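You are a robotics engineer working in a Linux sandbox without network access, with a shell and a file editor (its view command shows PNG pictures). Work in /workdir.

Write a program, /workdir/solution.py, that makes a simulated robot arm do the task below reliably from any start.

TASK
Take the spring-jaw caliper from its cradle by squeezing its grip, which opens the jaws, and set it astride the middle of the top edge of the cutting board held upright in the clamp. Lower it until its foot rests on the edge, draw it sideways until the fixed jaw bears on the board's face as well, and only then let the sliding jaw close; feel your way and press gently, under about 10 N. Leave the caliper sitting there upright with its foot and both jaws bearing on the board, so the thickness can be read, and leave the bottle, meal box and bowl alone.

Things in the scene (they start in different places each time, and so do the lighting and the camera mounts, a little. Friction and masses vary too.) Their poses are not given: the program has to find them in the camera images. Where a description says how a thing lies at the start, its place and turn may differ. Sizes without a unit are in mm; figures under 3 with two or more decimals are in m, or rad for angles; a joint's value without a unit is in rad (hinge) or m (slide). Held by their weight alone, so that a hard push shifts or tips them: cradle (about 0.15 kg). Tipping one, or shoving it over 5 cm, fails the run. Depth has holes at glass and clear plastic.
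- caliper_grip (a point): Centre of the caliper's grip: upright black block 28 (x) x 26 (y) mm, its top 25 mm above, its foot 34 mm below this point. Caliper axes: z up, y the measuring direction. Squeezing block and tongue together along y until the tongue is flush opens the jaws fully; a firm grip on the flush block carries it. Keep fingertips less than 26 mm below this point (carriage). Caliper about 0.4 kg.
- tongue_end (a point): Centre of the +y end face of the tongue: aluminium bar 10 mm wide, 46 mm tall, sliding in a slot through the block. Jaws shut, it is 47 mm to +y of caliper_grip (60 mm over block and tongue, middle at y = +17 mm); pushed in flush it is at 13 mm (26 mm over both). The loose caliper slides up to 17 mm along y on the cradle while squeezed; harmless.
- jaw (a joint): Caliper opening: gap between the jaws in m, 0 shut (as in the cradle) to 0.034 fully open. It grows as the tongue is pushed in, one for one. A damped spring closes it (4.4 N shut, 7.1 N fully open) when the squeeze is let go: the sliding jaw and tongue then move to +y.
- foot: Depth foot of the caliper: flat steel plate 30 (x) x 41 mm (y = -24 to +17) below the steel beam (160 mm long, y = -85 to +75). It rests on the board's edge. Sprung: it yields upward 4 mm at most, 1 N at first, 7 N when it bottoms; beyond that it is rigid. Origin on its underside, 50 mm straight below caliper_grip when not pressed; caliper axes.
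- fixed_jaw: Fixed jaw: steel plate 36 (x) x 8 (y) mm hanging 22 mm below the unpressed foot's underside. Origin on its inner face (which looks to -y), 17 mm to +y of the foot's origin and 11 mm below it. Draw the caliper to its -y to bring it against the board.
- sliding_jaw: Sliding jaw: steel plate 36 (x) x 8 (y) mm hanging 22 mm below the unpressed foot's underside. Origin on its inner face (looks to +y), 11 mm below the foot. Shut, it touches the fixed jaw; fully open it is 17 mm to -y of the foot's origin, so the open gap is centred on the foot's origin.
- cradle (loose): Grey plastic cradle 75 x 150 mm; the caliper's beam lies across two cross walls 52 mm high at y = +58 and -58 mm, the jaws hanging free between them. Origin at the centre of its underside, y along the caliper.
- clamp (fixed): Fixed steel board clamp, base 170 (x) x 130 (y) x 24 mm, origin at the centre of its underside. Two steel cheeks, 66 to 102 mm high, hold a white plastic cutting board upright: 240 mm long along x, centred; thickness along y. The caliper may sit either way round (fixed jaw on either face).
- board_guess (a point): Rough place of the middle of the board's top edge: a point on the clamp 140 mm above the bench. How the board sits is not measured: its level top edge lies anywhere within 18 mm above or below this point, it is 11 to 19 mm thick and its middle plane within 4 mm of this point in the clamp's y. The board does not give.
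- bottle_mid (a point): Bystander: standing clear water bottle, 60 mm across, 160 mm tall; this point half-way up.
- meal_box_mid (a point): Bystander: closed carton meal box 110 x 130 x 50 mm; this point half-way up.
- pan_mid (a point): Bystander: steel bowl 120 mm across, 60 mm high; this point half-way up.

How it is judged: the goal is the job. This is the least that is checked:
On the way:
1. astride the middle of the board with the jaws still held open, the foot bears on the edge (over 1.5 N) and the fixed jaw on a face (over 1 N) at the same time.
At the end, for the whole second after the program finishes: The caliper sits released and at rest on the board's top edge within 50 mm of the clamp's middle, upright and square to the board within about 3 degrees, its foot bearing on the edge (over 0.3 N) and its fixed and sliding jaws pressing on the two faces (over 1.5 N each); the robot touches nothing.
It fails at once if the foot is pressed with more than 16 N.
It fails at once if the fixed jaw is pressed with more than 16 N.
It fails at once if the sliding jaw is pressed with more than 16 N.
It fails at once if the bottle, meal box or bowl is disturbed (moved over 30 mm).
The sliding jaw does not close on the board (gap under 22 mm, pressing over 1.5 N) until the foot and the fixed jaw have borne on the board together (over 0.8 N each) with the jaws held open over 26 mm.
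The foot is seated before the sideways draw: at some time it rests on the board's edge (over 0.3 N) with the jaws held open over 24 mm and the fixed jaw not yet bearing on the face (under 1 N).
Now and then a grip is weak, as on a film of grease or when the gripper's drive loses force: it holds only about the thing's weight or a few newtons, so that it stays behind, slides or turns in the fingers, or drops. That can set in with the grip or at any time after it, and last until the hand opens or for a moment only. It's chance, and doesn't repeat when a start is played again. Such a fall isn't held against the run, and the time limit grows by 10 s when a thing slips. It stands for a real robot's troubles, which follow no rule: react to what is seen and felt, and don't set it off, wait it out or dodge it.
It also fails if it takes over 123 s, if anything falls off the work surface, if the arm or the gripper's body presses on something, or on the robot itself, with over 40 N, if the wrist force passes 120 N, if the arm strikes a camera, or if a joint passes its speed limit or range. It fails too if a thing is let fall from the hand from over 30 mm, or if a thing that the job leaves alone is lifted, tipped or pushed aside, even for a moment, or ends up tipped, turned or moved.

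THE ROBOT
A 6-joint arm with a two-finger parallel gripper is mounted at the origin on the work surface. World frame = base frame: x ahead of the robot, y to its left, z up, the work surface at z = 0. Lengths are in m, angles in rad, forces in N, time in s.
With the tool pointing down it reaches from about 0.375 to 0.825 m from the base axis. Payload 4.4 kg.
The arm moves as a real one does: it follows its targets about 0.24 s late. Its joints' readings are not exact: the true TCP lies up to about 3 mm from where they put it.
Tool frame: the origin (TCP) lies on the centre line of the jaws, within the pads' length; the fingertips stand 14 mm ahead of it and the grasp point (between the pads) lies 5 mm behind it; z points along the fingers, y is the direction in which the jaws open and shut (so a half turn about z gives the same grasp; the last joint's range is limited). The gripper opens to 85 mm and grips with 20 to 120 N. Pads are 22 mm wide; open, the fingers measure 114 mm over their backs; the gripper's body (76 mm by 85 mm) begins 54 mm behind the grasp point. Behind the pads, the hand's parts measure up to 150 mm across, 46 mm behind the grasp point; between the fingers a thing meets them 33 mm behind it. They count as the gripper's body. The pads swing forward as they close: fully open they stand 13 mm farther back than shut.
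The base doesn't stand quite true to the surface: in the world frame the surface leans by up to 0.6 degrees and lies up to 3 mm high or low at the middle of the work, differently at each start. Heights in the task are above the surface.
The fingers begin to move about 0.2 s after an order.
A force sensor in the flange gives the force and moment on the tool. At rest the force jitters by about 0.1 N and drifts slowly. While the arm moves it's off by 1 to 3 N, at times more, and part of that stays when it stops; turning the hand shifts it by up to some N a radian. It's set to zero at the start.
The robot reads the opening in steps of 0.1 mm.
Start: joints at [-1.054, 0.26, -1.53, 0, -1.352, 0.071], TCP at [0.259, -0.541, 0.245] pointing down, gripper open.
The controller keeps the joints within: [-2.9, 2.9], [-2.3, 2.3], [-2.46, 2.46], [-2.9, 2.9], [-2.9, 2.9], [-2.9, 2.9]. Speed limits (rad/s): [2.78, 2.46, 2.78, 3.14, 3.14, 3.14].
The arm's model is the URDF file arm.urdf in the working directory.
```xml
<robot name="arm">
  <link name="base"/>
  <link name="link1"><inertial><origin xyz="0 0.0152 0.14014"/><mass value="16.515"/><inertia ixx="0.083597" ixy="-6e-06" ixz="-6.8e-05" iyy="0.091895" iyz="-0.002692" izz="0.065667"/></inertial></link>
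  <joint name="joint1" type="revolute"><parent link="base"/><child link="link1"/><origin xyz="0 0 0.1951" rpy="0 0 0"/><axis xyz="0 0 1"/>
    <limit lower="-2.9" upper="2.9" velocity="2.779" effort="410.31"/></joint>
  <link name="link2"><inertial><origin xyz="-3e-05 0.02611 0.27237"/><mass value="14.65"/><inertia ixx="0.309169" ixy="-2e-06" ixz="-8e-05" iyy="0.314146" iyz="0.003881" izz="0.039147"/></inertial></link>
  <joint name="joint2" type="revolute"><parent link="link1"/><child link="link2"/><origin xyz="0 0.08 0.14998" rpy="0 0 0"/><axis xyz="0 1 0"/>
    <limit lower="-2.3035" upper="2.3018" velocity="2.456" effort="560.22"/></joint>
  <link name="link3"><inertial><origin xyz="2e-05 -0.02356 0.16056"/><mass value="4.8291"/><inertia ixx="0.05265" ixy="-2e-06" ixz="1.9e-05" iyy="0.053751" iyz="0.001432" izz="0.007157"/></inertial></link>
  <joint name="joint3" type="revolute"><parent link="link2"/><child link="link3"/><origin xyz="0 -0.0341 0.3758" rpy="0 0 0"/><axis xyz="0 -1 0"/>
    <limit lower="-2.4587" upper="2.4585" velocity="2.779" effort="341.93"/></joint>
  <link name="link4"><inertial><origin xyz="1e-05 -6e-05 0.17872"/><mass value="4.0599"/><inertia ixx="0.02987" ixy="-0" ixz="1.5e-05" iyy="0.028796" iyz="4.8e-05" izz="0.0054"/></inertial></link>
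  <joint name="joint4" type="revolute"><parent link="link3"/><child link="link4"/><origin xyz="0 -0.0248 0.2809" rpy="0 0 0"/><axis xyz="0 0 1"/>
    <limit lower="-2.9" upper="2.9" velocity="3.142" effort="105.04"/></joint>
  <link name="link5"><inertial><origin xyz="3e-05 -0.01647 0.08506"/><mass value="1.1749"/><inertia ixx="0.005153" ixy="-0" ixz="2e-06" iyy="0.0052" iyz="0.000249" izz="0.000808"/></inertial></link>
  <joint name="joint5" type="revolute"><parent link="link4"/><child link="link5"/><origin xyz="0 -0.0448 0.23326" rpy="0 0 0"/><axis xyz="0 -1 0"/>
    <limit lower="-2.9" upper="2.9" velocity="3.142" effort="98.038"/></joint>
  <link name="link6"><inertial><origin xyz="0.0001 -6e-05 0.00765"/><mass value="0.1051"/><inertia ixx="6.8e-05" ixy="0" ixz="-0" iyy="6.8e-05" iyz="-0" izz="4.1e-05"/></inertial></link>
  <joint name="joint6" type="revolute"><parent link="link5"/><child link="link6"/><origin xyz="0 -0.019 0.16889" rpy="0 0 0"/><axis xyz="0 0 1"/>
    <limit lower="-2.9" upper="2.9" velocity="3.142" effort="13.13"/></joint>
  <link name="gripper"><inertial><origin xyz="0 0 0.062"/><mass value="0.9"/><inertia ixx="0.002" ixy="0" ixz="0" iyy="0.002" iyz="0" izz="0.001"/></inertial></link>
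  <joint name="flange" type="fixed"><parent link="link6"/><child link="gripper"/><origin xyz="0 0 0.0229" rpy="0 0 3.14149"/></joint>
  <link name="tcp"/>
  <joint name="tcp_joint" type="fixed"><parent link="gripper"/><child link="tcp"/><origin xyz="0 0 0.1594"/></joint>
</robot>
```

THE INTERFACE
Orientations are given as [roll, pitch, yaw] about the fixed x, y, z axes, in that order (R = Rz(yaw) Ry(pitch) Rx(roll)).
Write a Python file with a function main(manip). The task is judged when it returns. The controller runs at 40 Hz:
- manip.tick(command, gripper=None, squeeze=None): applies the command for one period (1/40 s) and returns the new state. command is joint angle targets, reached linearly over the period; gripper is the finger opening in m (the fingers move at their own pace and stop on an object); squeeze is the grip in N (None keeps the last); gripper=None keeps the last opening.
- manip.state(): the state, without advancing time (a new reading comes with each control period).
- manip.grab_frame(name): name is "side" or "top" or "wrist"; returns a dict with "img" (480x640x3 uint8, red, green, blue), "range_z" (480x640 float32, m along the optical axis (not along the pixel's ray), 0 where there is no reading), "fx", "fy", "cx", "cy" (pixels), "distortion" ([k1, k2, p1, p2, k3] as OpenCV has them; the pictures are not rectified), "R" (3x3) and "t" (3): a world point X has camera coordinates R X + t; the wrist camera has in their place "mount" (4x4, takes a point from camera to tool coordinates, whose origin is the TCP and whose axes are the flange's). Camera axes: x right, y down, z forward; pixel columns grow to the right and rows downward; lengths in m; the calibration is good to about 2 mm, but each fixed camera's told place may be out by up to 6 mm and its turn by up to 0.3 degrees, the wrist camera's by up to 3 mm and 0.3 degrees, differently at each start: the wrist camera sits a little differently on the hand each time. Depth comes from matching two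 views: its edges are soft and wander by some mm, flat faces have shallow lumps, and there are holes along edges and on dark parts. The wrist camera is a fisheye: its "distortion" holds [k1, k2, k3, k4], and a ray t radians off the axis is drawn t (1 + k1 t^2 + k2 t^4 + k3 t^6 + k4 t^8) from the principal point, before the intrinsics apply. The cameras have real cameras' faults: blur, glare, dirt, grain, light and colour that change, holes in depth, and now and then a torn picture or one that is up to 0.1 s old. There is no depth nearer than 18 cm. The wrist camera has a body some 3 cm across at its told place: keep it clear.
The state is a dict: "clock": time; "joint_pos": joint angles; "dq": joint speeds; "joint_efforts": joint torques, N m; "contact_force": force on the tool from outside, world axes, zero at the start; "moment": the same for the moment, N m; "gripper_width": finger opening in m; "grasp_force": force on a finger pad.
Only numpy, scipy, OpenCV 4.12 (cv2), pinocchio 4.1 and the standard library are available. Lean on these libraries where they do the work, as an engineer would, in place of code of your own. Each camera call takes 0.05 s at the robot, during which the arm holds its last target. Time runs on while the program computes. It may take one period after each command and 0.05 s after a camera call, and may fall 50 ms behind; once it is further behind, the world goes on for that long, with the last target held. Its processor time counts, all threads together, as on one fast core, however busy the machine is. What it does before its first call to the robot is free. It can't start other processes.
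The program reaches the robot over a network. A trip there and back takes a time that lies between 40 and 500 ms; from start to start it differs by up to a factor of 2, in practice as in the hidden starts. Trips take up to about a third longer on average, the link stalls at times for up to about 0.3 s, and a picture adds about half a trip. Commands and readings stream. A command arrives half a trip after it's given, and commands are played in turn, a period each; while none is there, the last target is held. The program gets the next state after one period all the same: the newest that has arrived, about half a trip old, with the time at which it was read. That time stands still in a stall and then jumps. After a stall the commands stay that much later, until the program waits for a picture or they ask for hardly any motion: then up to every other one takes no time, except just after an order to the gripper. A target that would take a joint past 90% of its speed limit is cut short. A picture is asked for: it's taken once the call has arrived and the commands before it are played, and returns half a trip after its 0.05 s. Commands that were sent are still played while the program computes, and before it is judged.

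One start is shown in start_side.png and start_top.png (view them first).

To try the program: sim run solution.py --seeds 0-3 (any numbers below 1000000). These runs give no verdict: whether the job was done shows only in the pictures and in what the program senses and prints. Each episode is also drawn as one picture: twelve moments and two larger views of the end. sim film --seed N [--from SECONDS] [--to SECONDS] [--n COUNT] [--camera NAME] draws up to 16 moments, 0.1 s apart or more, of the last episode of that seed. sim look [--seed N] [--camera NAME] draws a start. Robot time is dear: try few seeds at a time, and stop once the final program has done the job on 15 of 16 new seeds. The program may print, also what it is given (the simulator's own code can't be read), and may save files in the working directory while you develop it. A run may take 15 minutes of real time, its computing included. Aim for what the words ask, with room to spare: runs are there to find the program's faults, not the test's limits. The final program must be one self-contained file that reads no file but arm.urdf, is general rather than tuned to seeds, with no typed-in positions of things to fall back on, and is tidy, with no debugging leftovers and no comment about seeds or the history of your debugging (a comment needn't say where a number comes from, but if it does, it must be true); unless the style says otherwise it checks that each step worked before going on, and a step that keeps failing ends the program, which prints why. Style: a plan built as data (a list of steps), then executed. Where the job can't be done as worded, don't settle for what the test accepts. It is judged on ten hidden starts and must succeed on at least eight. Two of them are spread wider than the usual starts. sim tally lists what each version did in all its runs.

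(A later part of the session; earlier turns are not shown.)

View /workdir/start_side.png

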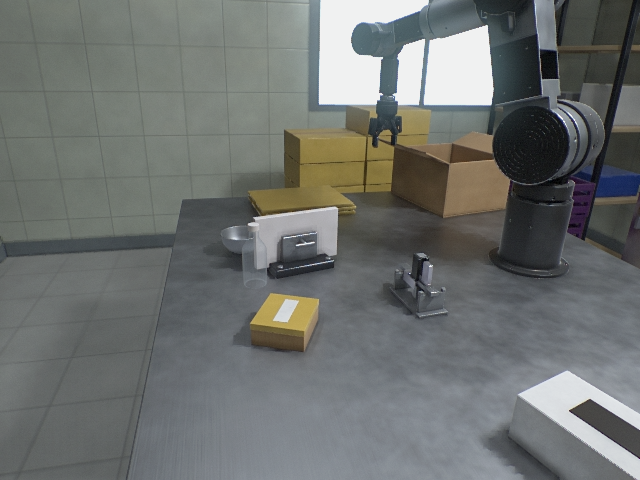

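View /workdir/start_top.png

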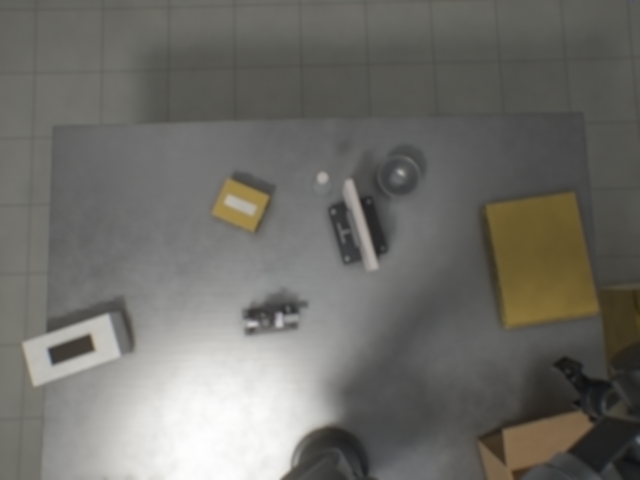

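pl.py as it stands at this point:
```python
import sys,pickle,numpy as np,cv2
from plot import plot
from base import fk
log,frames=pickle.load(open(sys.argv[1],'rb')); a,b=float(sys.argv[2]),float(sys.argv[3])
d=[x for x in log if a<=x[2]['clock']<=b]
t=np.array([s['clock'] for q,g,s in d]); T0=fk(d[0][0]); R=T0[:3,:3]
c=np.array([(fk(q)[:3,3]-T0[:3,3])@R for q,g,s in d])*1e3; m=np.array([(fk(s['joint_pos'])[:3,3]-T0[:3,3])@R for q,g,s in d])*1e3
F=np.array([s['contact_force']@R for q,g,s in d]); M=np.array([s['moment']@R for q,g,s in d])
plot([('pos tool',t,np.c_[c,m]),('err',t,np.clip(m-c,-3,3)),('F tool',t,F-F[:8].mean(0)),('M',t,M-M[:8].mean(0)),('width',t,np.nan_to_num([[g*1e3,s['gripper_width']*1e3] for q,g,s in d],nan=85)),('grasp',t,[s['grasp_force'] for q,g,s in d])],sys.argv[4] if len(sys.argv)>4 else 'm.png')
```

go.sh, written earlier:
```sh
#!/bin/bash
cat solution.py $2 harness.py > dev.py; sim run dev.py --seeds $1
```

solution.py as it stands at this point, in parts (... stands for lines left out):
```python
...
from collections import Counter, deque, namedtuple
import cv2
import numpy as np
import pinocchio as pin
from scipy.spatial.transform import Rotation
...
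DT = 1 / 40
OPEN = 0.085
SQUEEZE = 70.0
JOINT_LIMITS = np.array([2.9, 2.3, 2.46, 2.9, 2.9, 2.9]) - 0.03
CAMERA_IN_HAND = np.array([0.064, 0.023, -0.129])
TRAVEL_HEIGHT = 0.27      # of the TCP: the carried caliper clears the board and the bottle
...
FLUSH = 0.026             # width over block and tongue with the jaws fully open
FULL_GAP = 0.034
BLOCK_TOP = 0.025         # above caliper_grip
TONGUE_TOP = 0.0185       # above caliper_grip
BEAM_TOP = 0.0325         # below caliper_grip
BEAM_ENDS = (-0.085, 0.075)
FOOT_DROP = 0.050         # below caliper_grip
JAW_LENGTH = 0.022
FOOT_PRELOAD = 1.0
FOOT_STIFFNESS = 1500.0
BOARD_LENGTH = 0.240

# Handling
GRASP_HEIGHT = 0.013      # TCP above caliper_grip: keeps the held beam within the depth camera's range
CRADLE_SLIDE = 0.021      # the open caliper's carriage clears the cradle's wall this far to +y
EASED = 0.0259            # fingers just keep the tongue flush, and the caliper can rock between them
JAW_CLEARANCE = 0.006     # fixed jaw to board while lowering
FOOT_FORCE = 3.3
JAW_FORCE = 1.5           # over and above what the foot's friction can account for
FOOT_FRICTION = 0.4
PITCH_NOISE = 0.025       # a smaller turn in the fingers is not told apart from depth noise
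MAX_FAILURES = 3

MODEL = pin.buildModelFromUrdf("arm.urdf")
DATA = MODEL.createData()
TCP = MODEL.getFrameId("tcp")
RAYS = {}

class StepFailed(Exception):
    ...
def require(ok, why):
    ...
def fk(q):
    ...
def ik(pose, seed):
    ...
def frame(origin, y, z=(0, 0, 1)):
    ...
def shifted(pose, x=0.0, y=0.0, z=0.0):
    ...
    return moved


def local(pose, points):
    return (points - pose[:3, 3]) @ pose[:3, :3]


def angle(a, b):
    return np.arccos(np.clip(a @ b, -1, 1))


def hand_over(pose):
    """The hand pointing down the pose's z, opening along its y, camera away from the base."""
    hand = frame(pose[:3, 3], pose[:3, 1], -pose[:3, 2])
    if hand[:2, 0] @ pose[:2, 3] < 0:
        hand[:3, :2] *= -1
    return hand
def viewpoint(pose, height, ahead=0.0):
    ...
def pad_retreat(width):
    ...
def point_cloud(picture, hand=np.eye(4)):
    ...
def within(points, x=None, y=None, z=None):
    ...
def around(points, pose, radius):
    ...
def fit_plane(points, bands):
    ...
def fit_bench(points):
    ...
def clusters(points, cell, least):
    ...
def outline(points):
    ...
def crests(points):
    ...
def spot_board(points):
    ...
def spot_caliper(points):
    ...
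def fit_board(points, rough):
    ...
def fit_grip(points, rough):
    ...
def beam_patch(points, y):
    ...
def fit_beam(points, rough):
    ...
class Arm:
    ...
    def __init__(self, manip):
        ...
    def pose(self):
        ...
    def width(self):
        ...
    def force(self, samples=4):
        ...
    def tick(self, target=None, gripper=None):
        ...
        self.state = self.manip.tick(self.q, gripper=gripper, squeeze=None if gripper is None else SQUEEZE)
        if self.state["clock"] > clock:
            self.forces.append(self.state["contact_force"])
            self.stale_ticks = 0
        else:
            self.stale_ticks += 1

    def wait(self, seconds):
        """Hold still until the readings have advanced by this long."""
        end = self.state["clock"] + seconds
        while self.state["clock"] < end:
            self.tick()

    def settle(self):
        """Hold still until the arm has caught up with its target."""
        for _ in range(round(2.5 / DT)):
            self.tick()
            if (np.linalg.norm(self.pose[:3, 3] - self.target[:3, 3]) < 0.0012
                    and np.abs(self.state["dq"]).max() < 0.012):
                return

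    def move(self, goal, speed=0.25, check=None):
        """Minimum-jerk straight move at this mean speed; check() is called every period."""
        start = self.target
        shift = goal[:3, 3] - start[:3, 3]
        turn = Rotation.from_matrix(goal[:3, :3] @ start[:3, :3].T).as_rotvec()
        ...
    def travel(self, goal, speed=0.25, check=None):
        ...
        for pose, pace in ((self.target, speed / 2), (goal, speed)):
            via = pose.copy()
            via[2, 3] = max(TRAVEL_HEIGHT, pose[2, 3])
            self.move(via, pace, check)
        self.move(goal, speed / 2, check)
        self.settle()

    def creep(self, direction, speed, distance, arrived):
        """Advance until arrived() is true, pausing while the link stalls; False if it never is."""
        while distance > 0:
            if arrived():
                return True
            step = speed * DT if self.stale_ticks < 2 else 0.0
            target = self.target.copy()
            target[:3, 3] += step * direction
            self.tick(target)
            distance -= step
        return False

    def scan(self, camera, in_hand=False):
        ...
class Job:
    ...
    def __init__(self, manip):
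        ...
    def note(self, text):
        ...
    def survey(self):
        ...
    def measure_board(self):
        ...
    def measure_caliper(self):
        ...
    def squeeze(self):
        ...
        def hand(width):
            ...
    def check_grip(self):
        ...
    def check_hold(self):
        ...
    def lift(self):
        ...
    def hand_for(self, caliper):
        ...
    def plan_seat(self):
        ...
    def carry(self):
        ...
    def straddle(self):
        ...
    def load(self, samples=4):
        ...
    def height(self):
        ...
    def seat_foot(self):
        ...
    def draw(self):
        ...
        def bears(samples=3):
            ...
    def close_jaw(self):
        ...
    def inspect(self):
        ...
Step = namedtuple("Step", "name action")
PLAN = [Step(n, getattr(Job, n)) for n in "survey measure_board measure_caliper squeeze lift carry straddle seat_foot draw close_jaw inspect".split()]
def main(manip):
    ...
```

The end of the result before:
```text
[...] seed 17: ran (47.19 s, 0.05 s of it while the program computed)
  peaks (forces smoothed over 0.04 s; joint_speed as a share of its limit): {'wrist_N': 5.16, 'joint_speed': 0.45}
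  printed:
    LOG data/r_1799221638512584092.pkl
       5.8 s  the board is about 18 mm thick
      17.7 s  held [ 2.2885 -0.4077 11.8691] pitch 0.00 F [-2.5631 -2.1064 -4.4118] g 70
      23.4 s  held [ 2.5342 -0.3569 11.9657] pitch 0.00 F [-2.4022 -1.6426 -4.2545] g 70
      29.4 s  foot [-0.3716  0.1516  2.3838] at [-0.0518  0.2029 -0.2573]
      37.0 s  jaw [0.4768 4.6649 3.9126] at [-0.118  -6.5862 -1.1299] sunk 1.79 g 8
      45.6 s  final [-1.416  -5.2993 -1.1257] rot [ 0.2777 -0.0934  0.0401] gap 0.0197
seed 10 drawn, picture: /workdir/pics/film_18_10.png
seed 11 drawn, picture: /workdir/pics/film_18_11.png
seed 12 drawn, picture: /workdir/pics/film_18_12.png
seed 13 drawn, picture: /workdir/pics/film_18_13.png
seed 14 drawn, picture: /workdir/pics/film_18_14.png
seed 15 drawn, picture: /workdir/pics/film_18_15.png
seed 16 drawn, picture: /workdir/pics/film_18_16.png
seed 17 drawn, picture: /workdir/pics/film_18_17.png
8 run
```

```bash
cd /workdir; python pl.py data/r_1799221595783050970.pkl 26 45 m0.png; python pl.py data/r_1799221595768617789.pkl 23 43 m1.png
```

View /workdir/m0.png

View /workdir/m1.png

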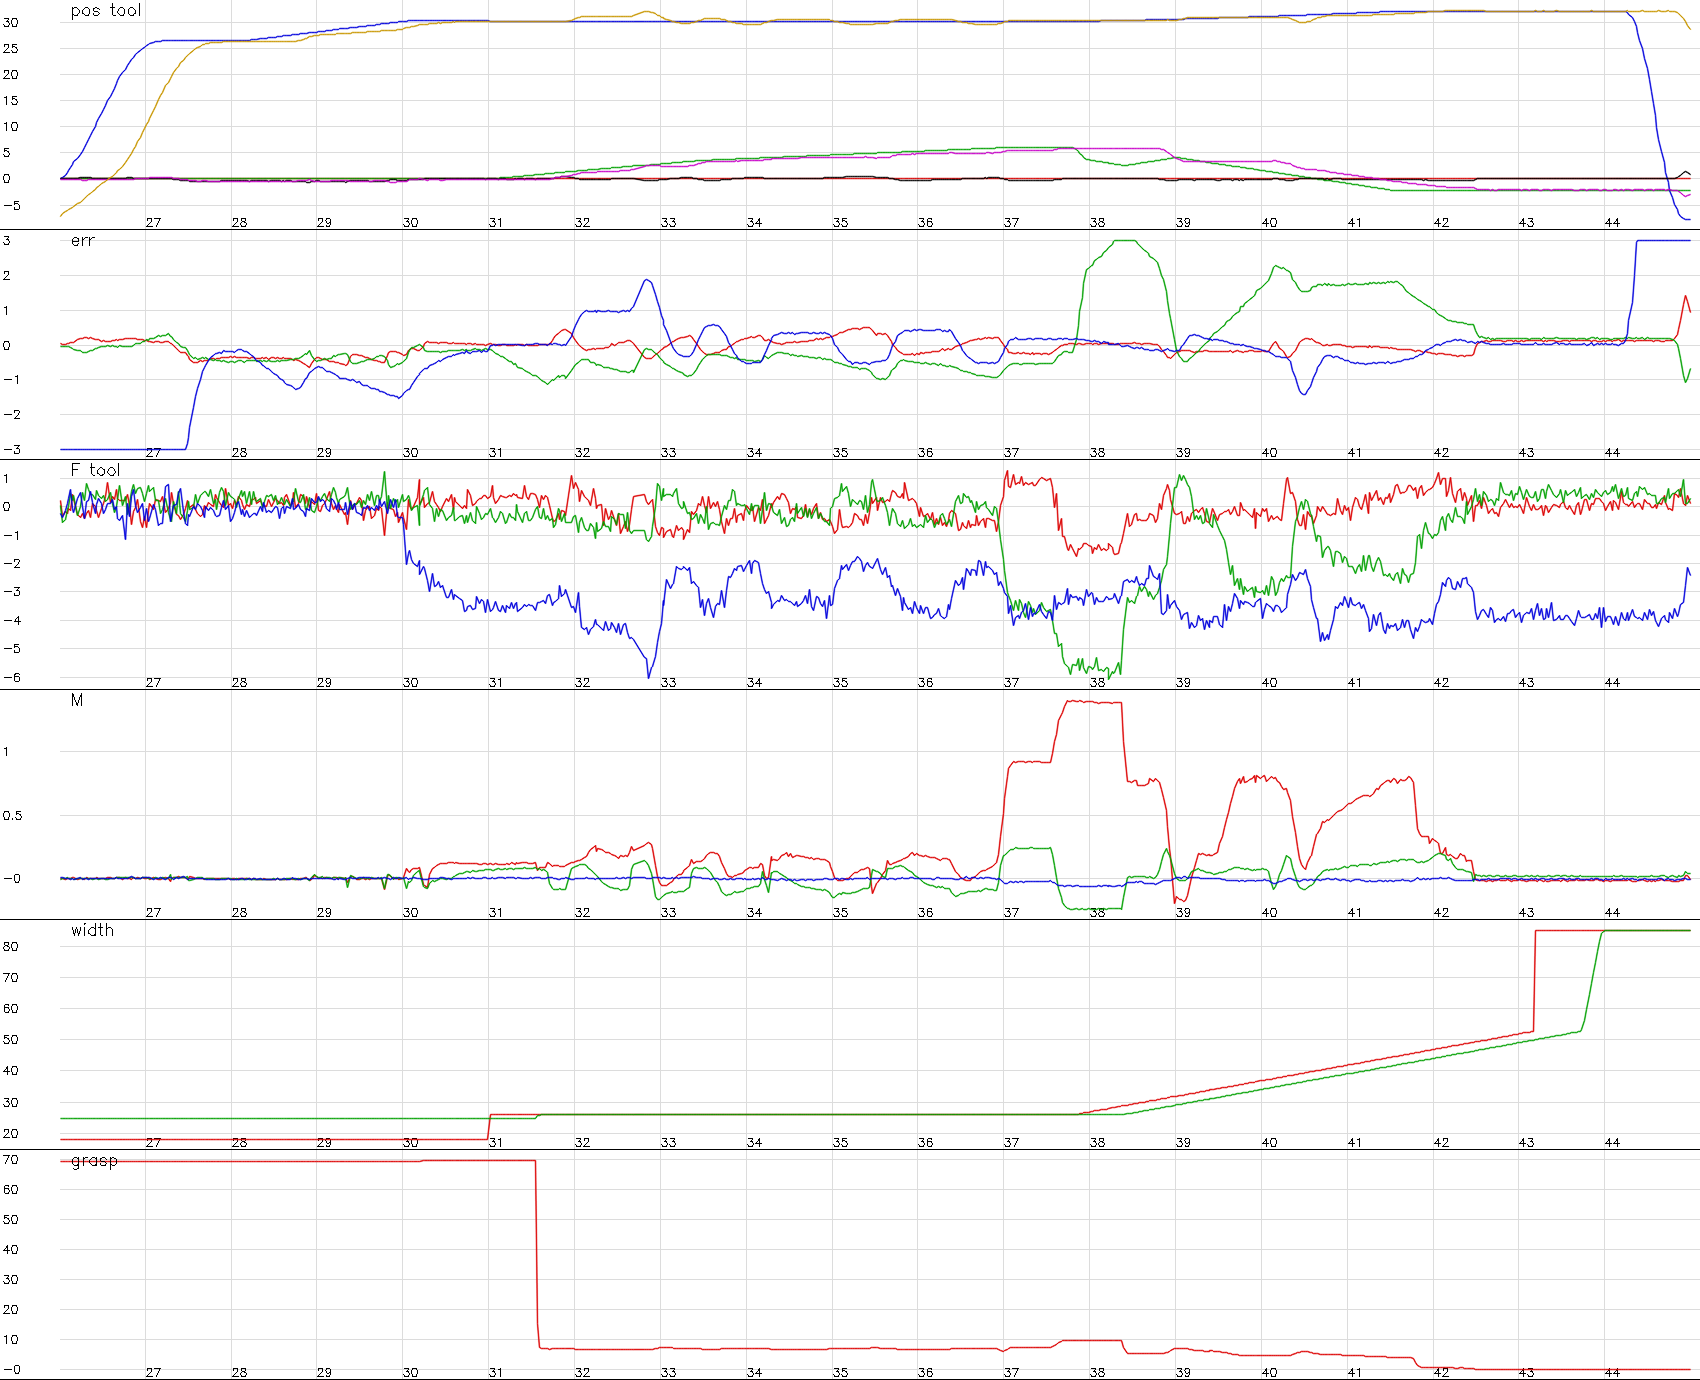

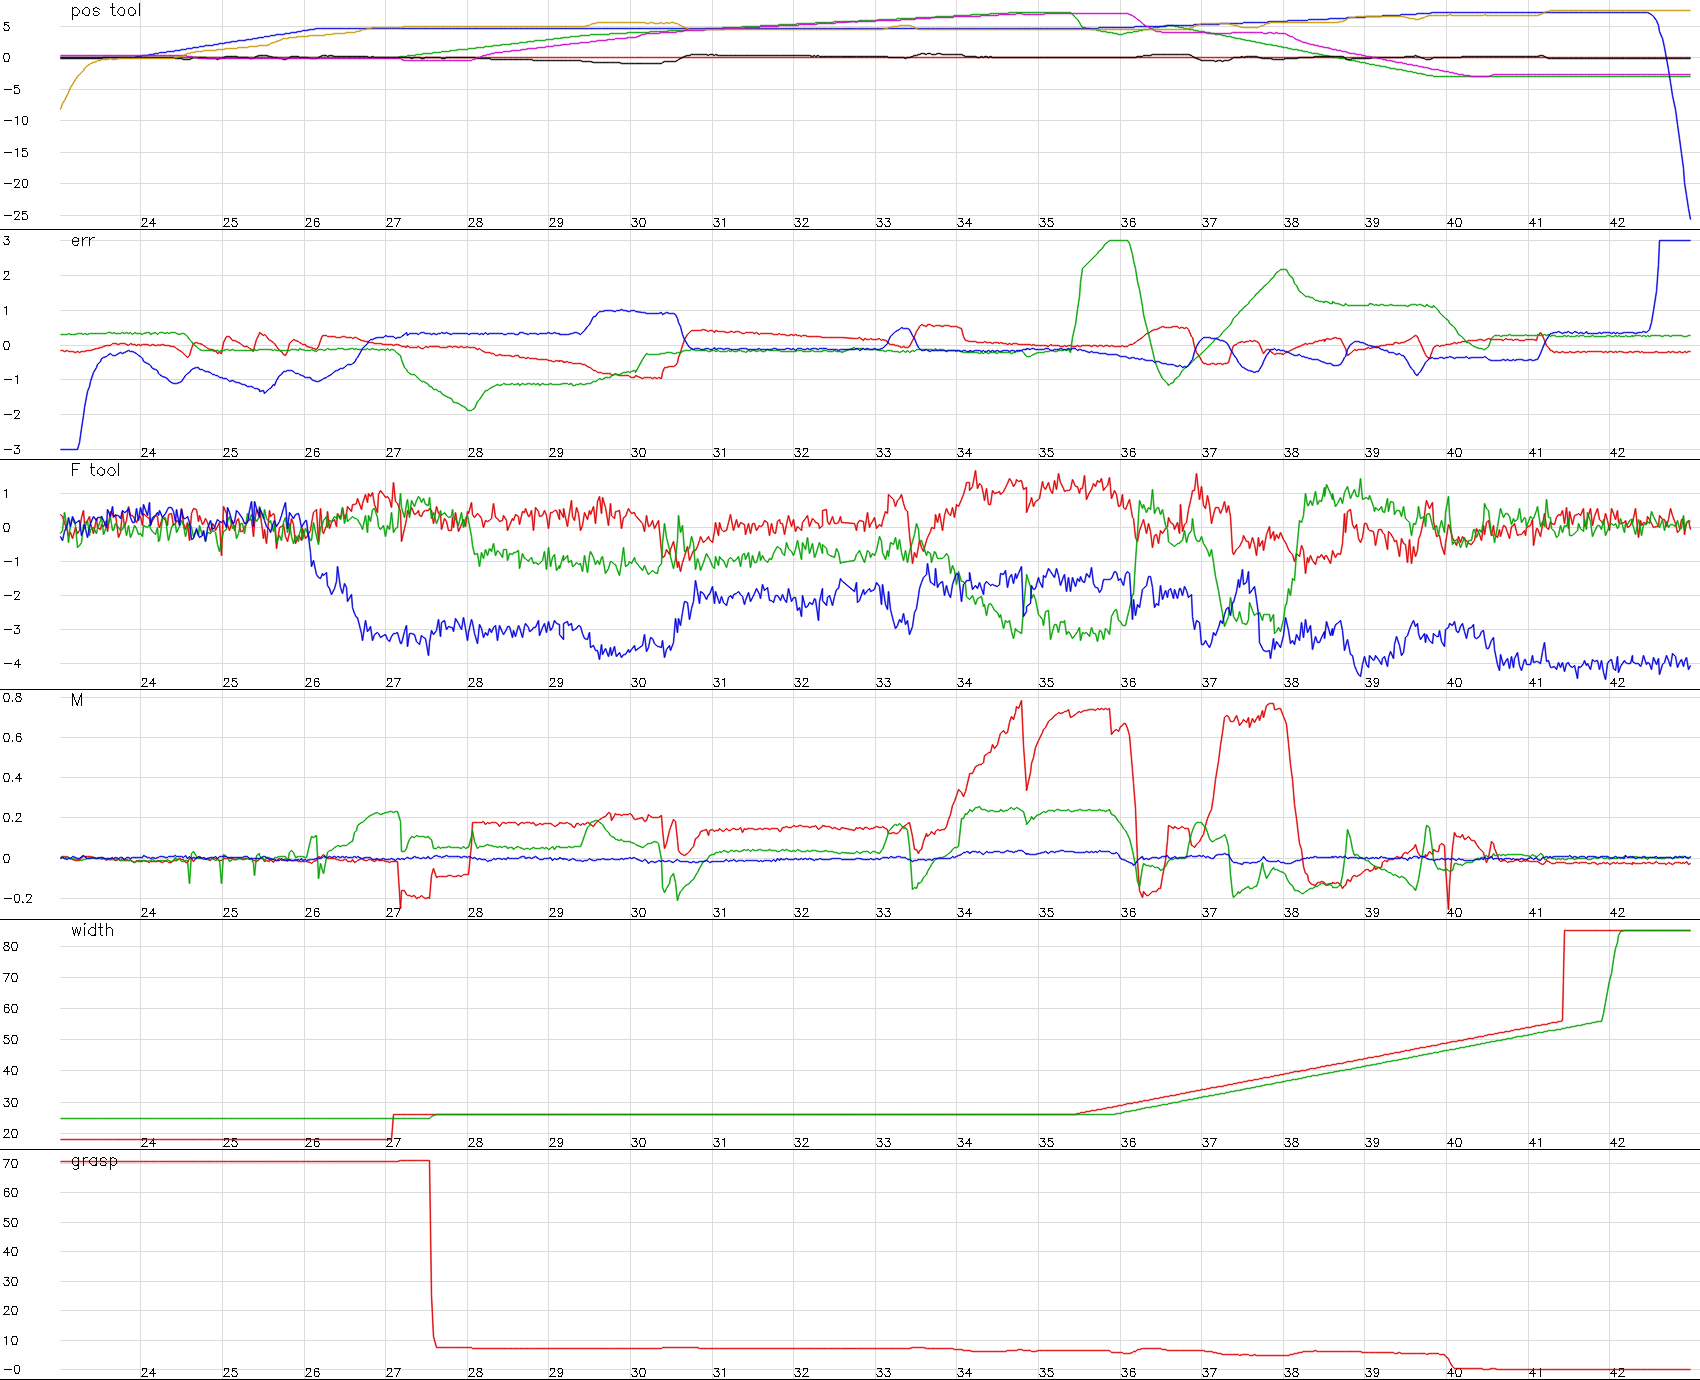

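```bash
cd /workdir; python - <<'E'
s=open('solution.py').read()
a=s.index('    def creep('); 
s=s[:a]+'''    def creep(self, velocity, seconds, arrived):
        """Follow velocity() until arrived(), pausing while the link stalls; False if time runs out."""
        while seconds > 0:
            if arrived():
                return True
            step = DT if self.stale_ticks < 2 else 0.0
            target = self.target.copy()
            target[:3, 3] += step * velocity()
            self.tick(target)
            seconds -= step
        return False

    def see(self, camera, fit, in_hand=False):
        """fit() applied to a point cloud in the world frame or the hand's; a bad picture is retaken."""
        for attempt in range(PICTURE_TRIES):
            picture = self.manip.grab_frame(camera)
            self.tick()
            try:
                return fit(point_cloud(picture, np.eye(4) if in_hand else self.pose))
            except StepFailed:
                if attempt == PICTURE_TRIES - 1:
                    raise


# ---------------------------------------------------------------- the steps

class Job:
    """The steps of the plan and what they have found out so far."""

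    def __init__(self, manip):
        self.arm = Arm(manip)
        self.home = self.arm.target
        self.board = self.thickness = None
        self.caliper = self.gap = None   # where the free caliper was last seen, and its jaw gap
        self.berth = None                # where it fits into the cradle with its jaws open
        self.held = None                 # its pose in the hand
        self.seat = None                 # its pose when the foot just touches the edge, before the draw
        self.free_force = None           # the force reading while it hangs free
        self.touch_height = None         # the hand's height at which the foot starts to yield

    def note(self, text):
        print(f"{self.arm.state['clock']:6.1f} s  {text}")

    def hand_for(self, caliper):
        return caliper @ np.linalg.inv(self.held)

    def load(self, samples=4):
        """The board's force on the held caliper, in the caliper's axes."""
        return (self.arm.force(samples) - self.free_force) @ self.seat[:3, :3]

    def height(self):
        return local(self.seat, self.arm.pose[:3, 3])[2]

    def foot_force(self):
        """The foot spring's force from its travel: unlike load(), free of the jaw's friction."""
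        return FOOT_PRELOAD + FOOT_STIFFNESS * (self.touch_height - self.height())

    def check_grip(self):
        require(abs(self.arm.width - FLUSH) < 0.003,
                f"the fingers stand {1000 * self.arm.width:.1f} mm apart, not on the flush block")

    def measure_hold(self, slip_allowed):
        """Measure how the caliper sits in the hand. This also takes out the camera's mounting error."""
        self.check_grip()
        across = [0, np.sign(self.held[1, 1]), 0]
        nominal = frame([0, 0, GRASP_HEIGHT], across, [0, 0, -1])
        fits = []
        while not fits or (len(fits) < 4 and abs(np.mean(fits, axis=0)[0, 2]) > PITCH_NOISE):
            fits.append(self.arm.see("wrist", lambda points: fit_beam(points, nominal), in_hand=True))
        beam = shifted(np.mean(fits, axis=0), z=-BEAM_TOP)
        pitch = beam[0, 2] if abs(beam[0, 2]) > PITCH_NOISE else 0.0
        self.held = shifted(frame(beam[:3, 3], across, [pitch, 0, -1]), z=BEAM_TOP)
        slip = self.held[2, 3] - GRASP_HEIGHT
        require(slip < slip_allowed, f"the caliper has slid {1000 * slip:.0f} mm in the fingers")
        require(abs(pitch) < 0.2, f"the caliper has turned {np.degrees(pitch):.0f} degrees in the fingers")

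    def survey(self):
        self.board, self.caliper = self.arm.see("top", lambda points: (spot_board(points), spot_caliper(points)))

    def measure_board(self):
        self.arm.travel(viewpoint(self.board, 0.24, -0.04))
        self.board, self.thickness = self.arm.see("wrist", lambda points: fit_board(points, self.board))

    def measure_caliper(self):
        self.arm.travel(viewpoint(self.caliper, 0.235, 0.01))
        rough = frame(self.caliper[:3, 3], self.caliper[:3, 1], self.board[:3, 2])
        self.caliper, self.gap = self.arm.see("wrist", lambda points: fit_grip(points, rough))

    def squeeze(self):
        """Close on block and tongue, rising so that the swinging pads do not press the caliper down."""
        arm, caliper = self.arm, self.caliper
        if self.berth is None:
            self.berth = shifted(caliper, y=CRADLE_SLIDE)
        if self.gap > 0.006:
            slide = JAW_CLEARANCE
        else:
            slide = np.clip(local(caliper, self.berth[:3, 3])[1], 0, CRADLE_SLIDE)
        span = FLUSH + FULL_GAP - self.gap

        def hand(width):
            y = np.interp(width, [FLUSH, span], [slide, (span - FLUSH) / 2])
            return hand_over(shifted(caliper, y=y, z=GRASP_HEIGHT - pad_retreat(width)))

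        self.held = np.linalg.inv(hand(FLUSH)) @ shifted(caliper, y=slide)
        arm.move(shifted(hand(OPEN), z=-0.04), 0.12)
        arm.move(hand(OPEN), 0.04)
        arm.settle()
        for width in np.arange(OPEN, FLUSH, -0.025 * DT):
            arm.tick(hand(width), gripper=width)
        arm.tick(hand(FLUSH), gripper=CLAMPED)
        arm.wait_for(lambda: arm.state["grasp_force"] > SQUEEZE / 2, 1.8)
        self.check_grip()
        require(arm.state["grasp_force"] > SQUEEZE / 2, f"the grip is only {arm.state['grasp_force']:.0f} N")

    def lift(self):
        self.arm.move(shifted(self.arm.target, z=-0.015), 0.02)
        self.arm.settle()
        self.measure_hold(slip_allowed=0.003)

    def carry(self):
        across = hand_over(self.board)[:3, 1] * np.sign(self.held[1, 1])
        edge = frame(self.board[:3, 3], across, self.board[:3, 2])
        self.seat = shifted(edge, y=self.thickness / 2 + JAW_CLEARANCE - FULL_GAP / 2, z=FOOT_DROP)
        self.arm.travel(self.hand_for(shifted(self.seat, z=HOVER)), 0.18, self.check_grip)

    def aim(self):
        self.measure_hold(slip_allowed=0.011)
        self.arm.move(self.hand_for(shifted(self.seat, z=JAW_LENGTH + 0.003)), 0.02, self.check_grip)
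        self.arm.settle()

    def seat_foot(self):
        """Lower the jaws astride the board, slowly enough for the foot's spring to take up the lag."""
        arm = self.arm

        def above_seat():
            return local(self.seat, (arm.target @ self.held)[:3, 3])[2]

        def velocity():
            return -self.seat[:3, 2] * (0.0035 if above_seat() > 0.003 else 0.002)

        def stopped():
            self.check_grip()
            require(above_seat() > -0.006, "the foot did not meet the edge")
            return self.load()[2] > FOOT_PRELOAD + 0.3

        for _ in range(3):
            arm.wait(0.3)
            self.free_force = arm.force(12)
            arm.creep(velocity, 15, stopped)
            arm.wait(0.9)
            pressed = self.load(8)[2]
            if pressed > FOOT_PRELOAD + 0.3:
                break
        require(FOOT_PRELOAD < pressed < 9, f"the foot bears {pressed:.1f} N")
        require(above_seat() < 0.014, "the caliper met something before its jaws were astride the board")
        self.touch_height = self.height() + (pressed - FOOT_PRELOAD) / FOOT_STIFFNESS

    def draw(self):
        """Ease the grip, which makes the contact soft, and slide on the foot until the fixed jaw bears."""
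        arm = self.arm
        bearing = JAW_FORCE + FOOT_FRICTION * FOOT_FORCE

        def drawn():
            return -local(self.seat, (arm.target @ self.held)[:3, 3])[1]

        def velocity():
            _, sideways, pressed = self.load()
            if sideways < JAW_FORCE:
                felt = self.height() + (pressed - FOOT_PRELOAD) / FOOT_STIFFNESS
                self.touch_height += 0.05 * (felt - self.touch_height)
            speed = 0.0 if sideways > bearing else 0.0013 if drawn() < JAW_CLEARANCE - 0.003 else 0.0007
            return self.seat[:3, :3] @ [0, -speed, 0.0004 * (self.foot_force() - FOOT_FORCE)]

        together = deque(maxlen=round(0.5 / DT))

        def both_bear():
            self.check_grip()
            require(drawn() < JAW_CLEARANCE + 0.007, "the fixed jaw did not meet the face")
            require(self.load()[1] < 10, "the fixed jaw is pressed too hard")
            together.append(self.load()[1] > bearing - 0.3 and self.foot_force() > FOOT_FORCE - 1.2)
            return sum(together) == together.maxlen

        arm.tick(gripper=EASED)
        require(arm.creep(velocity, 18, both_bear), "foot and fixed jaw do not bear together")
        require(drawn() > JAW_CLEARANCE - 0.004, "something other than the board's face stopped the draw")
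        self.note(f"foot {self.foot_force():.1f} N and fixed jaw {self.load(8)[1]:.1f} N bear together")

    def close_jaw(self):
        """Open the fingers while the hand follows, so that the block stays put and only the tongue moves."""
        arm = self.arm
        start = arm.target @ self.held
        closed = FLUSH + FULL_GAP - self.thickness
        for width in np.arange(EASED, closed + 0.006, 0.005 * DT):
            opening = min(width, closed)
            follow = (opening - FLUSH) / 2
            # A head start gets the joints through their friction as they reverse; then the hand
            # trails a little, which keeps the fixed jaw against the face.
            y = max(min(follow + 0.0015, 0.003), follow - 0.0012)
            arm.tick(self.hand_for(shifted(start, y=y, z=-pad_retreat(opening))), gripper=width)
        self.caliper = frame(start[:3, 3], self.seat[:3, 1], self.seat[:3, 2])

    def let_go(self):
        arm = self.arm
        arm.tick(gripper=OPEN)
        require(arm.wait_for(lambda: arm.width > OPEN - 0.003, 3.0), "the fingers do not open")
        clear = arm.target.copy()
        clear[2, 3] += 0.04
        arm.move(clear, 0.05)

    def inspect(self):
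        self.arm.move(viewpoint(self.caliper, 0.235, 0.01), 0.1)
        self.arm.settle()
        self.arm.see("wrist", self.check_result)

    def check_result(self, points):
        grip, gap = fit_grip(points, self.caliper)
        beam = shifted(fit_beam(points, grip), z=-BEAM_TOP)
        rise = shifted(grip, z=BLOCK_TOP)[:3, 3] - beam[:3, 3]
        lean = np.arcsin([self.seat[:3, 0] @ rise / np.linalg.norm(rise), self.seat[:3, 2] @ beam[:3, 1]])
        tilt, skew = np.degrees([np.linalg.norm(lean), abs(np.arcsin(self.seat[:3, 0] @ beam[:3, 1]))])
        along, _, above = local(self.seat, grip[:3, 3])
        found = (f"tilt {tilt:.1f} and skew {skew:.1f} degrees, {1000 * abs(along):.0f} mm from the middle, "
                 f"foot pressed in {-1000 * above:.1f} mm, "
                 f"jaw gap {1000 * gap:.1f} mm on an edge seen as {1000 * self.thickness:.1f} mm")
        require(max(tilt, skew) < 2.5 and abs(along) < 0.035 and above < 0.0015
                and abs(gap - self.thickness) < 0.005, f"the caliper is not seated: {found}")
        self.note(f"the caliper is seated: {found}")

    # Ways back to an earlier step

    def find_caliper(self):
        self.arm.travel(self.home)
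        self.caliper = self.arm.see("top", spot_caliper)

    def back_off(self):
        """Lift the caliper off the board with the jaws open."""
        arm = self.arm
        y = local(self.seat, (arm.target @ self.held)[:3, 3])[1]
        arm.move(self.hand_for(shifted(arm.target @ self.held, y=-y)), 0.01)
        arm.settle()
        arm.tick(gripper=CLAMPED)
        arm.move(self.hand_for(shifted(self.seat, z=HOVER)), 0.03)
        arm.settle()

    def set_back(self):
        """Return a badly held caliper to the cradle; with empty fingers, just open them."""
        arm = self.arm
        arm.settle()
        if arm.width > FLUSH - 0.004:
            self.held = frame(self.held[:3, 3], self.held[:3, 1], self.held[:3, 2])
            hand = self.hand_for(self.berth)
            if np.linalg.norm(hand[:2, 3] - arm.target[:2, 3]) > 0.02:
                arm.travel(self.hand_for(shifted(self.berth, z=0.025)), 0.18)
            arm.tick(gripper=max(EASED, arm.width))
            arm.wait(0.5)
            hanging = arm.force(8)[2]
            seconds = (arm.target[2, 3] - hand[2, 3]) / 0.008
            arm.creep(lambda: -0.008 * self.berth[:3, 2], seconds, lambda: arm.force()[2] > hanging + 3)
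            arm.settle()
        self.caliper = self.berth
        self.let_go()


# ---------------------------------------------------------------- the plan

# When a step fails, its recovery (if any) is run and the plan goes on at the step named in resume.
Step = namedtuple("Step", "name action recovery resume")
PLAN = [
    Step("survey", Job.survey, None, "survey"),
    Step("measure board", Job.measure_board, None, "measure board"),
    Step("measure caliper", Job.measure_caliper, Job.find_caliper, "measure caliper"),
    Step("squeeze", Job.squeeze, Job.let_go, "measure caliper"),
    Step("lift", Job.lift, Job.set_back, "measure caliper"),
    Step("carry", Job.carry, Job.set_back, "measure caliper"),
    Step("aim", Job.aim, Job.set_back, "measure caliper"),
    Step("seat foot", Job.seat_foot, Job.back_off, "aim"),
    Step("draw", Job.draw, Job.back_off, "aim"),
    Step("close jaw", Job.close_jaw, Job.let_go, "inspect"),
    Step("let go", Job.let_go, None, "let go"),
    Step("inspect", Job.inspect, None, "measure caliper"),
]


def main(manip):
    job = Job(manip)
    names = [step.name for step in PLAN]
    failures = Counter()
    index = 0
    while index < len(PLAN):
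        step = PLAN[index]
        try:
            step.action(job)
            index += 1
        except StepFailed as why:
            job.note(f"'{step.name}' failed: {why}")
            failures[step.name] += 1
            try:
                if step.recovery:
                    step.recovery(job)
                require(failures[step.name] < MAX_FAILURES, f"'{step.name}' keeps failing")
            except StepFailed as reason:
                job.note(f"giving up: {reason}")
                return
            index = names.index(step.resume)
    job.note("done")
'''
s=s.replace('''    def wait(self, seconds):
        """Hold still until the readings have advanced by this long."""
        end = self.state["clock"] + seconds
        while self.state["clock"] < end:
            self.tick()

    def settle(self):
        """Hold still until the arm has caught up with its target."""
        for _ in range(round(2.5 / DT)):
            self.tick()
            if (np.linalg.norm(self.pose[:3, 3] - self.target[:3, 3]) < 0.0012
                    and np.abs(self.state["dq"]).max() < 0.012):
                return
''','''    def wait_for(self, condition, seconds):
        """Hold still until condition(), or until the readings have advanced by this long (then False)."""
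        end = self.state["clock"] + seconds
        while self.state["clock"] < end:
            self.tick()
            if condition():
                return True
        return False

    def wait(self, seconds):
        self.wait_for(lambda: False, seconds)

    def settle(self):
        """Hold still until the arm has caught up with its target."""
        self.wait_for(lambda: np.linalg.norm(self.pose[:3, 3] - self.target[:3, 3]) < 0.0012
                      and np.abs(self.state["dq"]).max() < 0.012, 2.5)
''')
s=s.replace("            self.held = frame(self.held[:3, 3], self.held[:3, 1], self.held[:3, 2])\n","")
s=s.replace("FOOT_FORCE = 3.3\n","FOOT_FORCE = 3.8          # about the caliper's weight, so that it does not sink or rise when let go\n")
s=s.replace("EASED = ","CLAMPED = 0.018           # ordered width that brings the full squeeze onto the block\nEASED = ",1)
s=s.replace("JAW_CLEARANCE = 0.006 ","HOVER = 0.045             # foot above the edge at the end of the carry\nJAW_CLEARANCE = 0.006 ",1)
s=s.replace("MAX_FAILURES = 3","PICTURE_TRIES = 3\nMAX_FAILURES = 3")
s=s.replace('''def angle(a, b):
    return np.arccos(np.clip(a @ b, -1, 1))


''','')
open('solution.py','w').write(s)
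E
cat > fault1.py <<'E'

# dev only: hand turned the other way round, and one forced failure of each late step
def hand_over(pose):
    hand = frame(pose[:3, 3], pose[:3, 1], -pose[:3, 2])
    if hand[:2, 0] @ pose[:2, 3] < 0: hand[:3, :2] *= -1
    return hand
def _once(name):
    i=[s.name for s in PLAN].index(name); act=PLAN[i].action; done=[]
    def f(job):
        act(job)
        if not done: done.append(1); raise StepFailed("forced")
    PLAN[i]=PLAN[i]._replace(action=f)
E
(cat fault1.py; echo '_once("lift"); _once("inspect")') > f1.py; (cat fault1.py; echo '_once("carry"); _once("draw")') > f2.py
./go.sh 20-21; ./go.sh 22 f1.py; ./go.sh 23 f2.py
```

```text
seed 20: ran (53.27 s, 0.07 s of it while the program computed)
  peaks (forces smoothed over 0.04 s; joint_speed as a share of its limit): {'wrist_N': 5.72, 'joint_speed': 0.38}
  printed:
    LOG data/r_1799221809212180144.pkl
      42.2 s  foot 3.0 N and fixed jaw 5.4 N bear together
      51.7 s  the caliper is seated: tilt 0.3 and skew 0.0 degrees, 1 mm from the middle, foot pressed in 1.4 mm, jaw gap 11.9 mm on an edge seen as 10.6 mm
      51.7 s  done
seed 21: ran (53.35 s, 0.07 s of it while the program computed)
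  peaks (forces smoothed over 0.04 s; joint_speed as a share of its limit): {'wrist_N': 5.91, 'joint_speed': 0.49}
  printed:
    LOG data/r_1799221809213782706.pkl
      42.0 s  foot 3.6 N and fixed jaw 5.3 N bear together
      51.6 s  the caliper is seated: tilt 0.9 and skew 0.5 degrees, 1 mm from the middle, foot pressed in 0.9 mm, jaw gap 13.7 mm on an edge seen as 11.4 mm
      51.6 s  done
seed 20 drawn, picture: /workdir/pics/film_20_20.png
seed 21 drawn, picture: /workdir/pics/film_20_21.png
2 run
seed 22: ran (105.93 s, 0.13 s of it while the program computed)
  peaks (forces smoothed over 0.04 s; joint_speed as a share of its limit): {'wrist_N': 4.96, 'joint_speed': 0.6}
  printed:
    LOG data/r_1799221860438733727.pkl
      15.8 s  'lift' failed: forced
      55.2 s  foot 3.5 N and fixed jaw 4.1 N bear together
      64.2 s  the caliper is seated: tilt 0.3 and skew 0.3 degrees, 1 mm from the middle, foot pressed in 1.6 mm, jaw gap 14.4 mm on an edge seen as 12.4 mm
      64.2 s  'inspect' failed: forced
      95.4 s  foot 4.3 N and fixed jaw 4.2 N bear together
     104.4 s  the caliper is seated: tilt 0.3 and skew 0.2 degrees, 0 mm from the middle, foot pressed in 1.6 mm, jaw gap 14.5 mm on an edge seen as 12.4 mm
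     104.4 s  done
seed 22 drawn, picture: /workdir/pics/film_21_22.png
1 run
seed 23: ran (106.29 s, 0.17 s of it while the program computed)
  peaks (forces smoothed over 0.04 s; joint_speed as a share of its limit): {'wrist_N': 15.83, 'joint_speed': 0.41}
  printed:
    LOG data/r_1799221957767210038.pkl
      24.3 s  'carry' failed: forced
      71.9 s  foot 3.5 N and fixed jaw 3.4 N bear together
      71.9 s  'draw' failed: forced
      95.3 s  foot 4.3 N and fixed jaw 5.6 N bear together
     104.5 s  the caliper is seated: tilt 0.4 and skew 0.5 degrees, 0 mm from the middle, foot pressed in 0.3 mm, jaw gap 15.1 mm on an edge seen as 13.7 mm
     104.5 s  done
seed 23 drawn, picture: /workdir/pics/film_22_23.png
1 run
```

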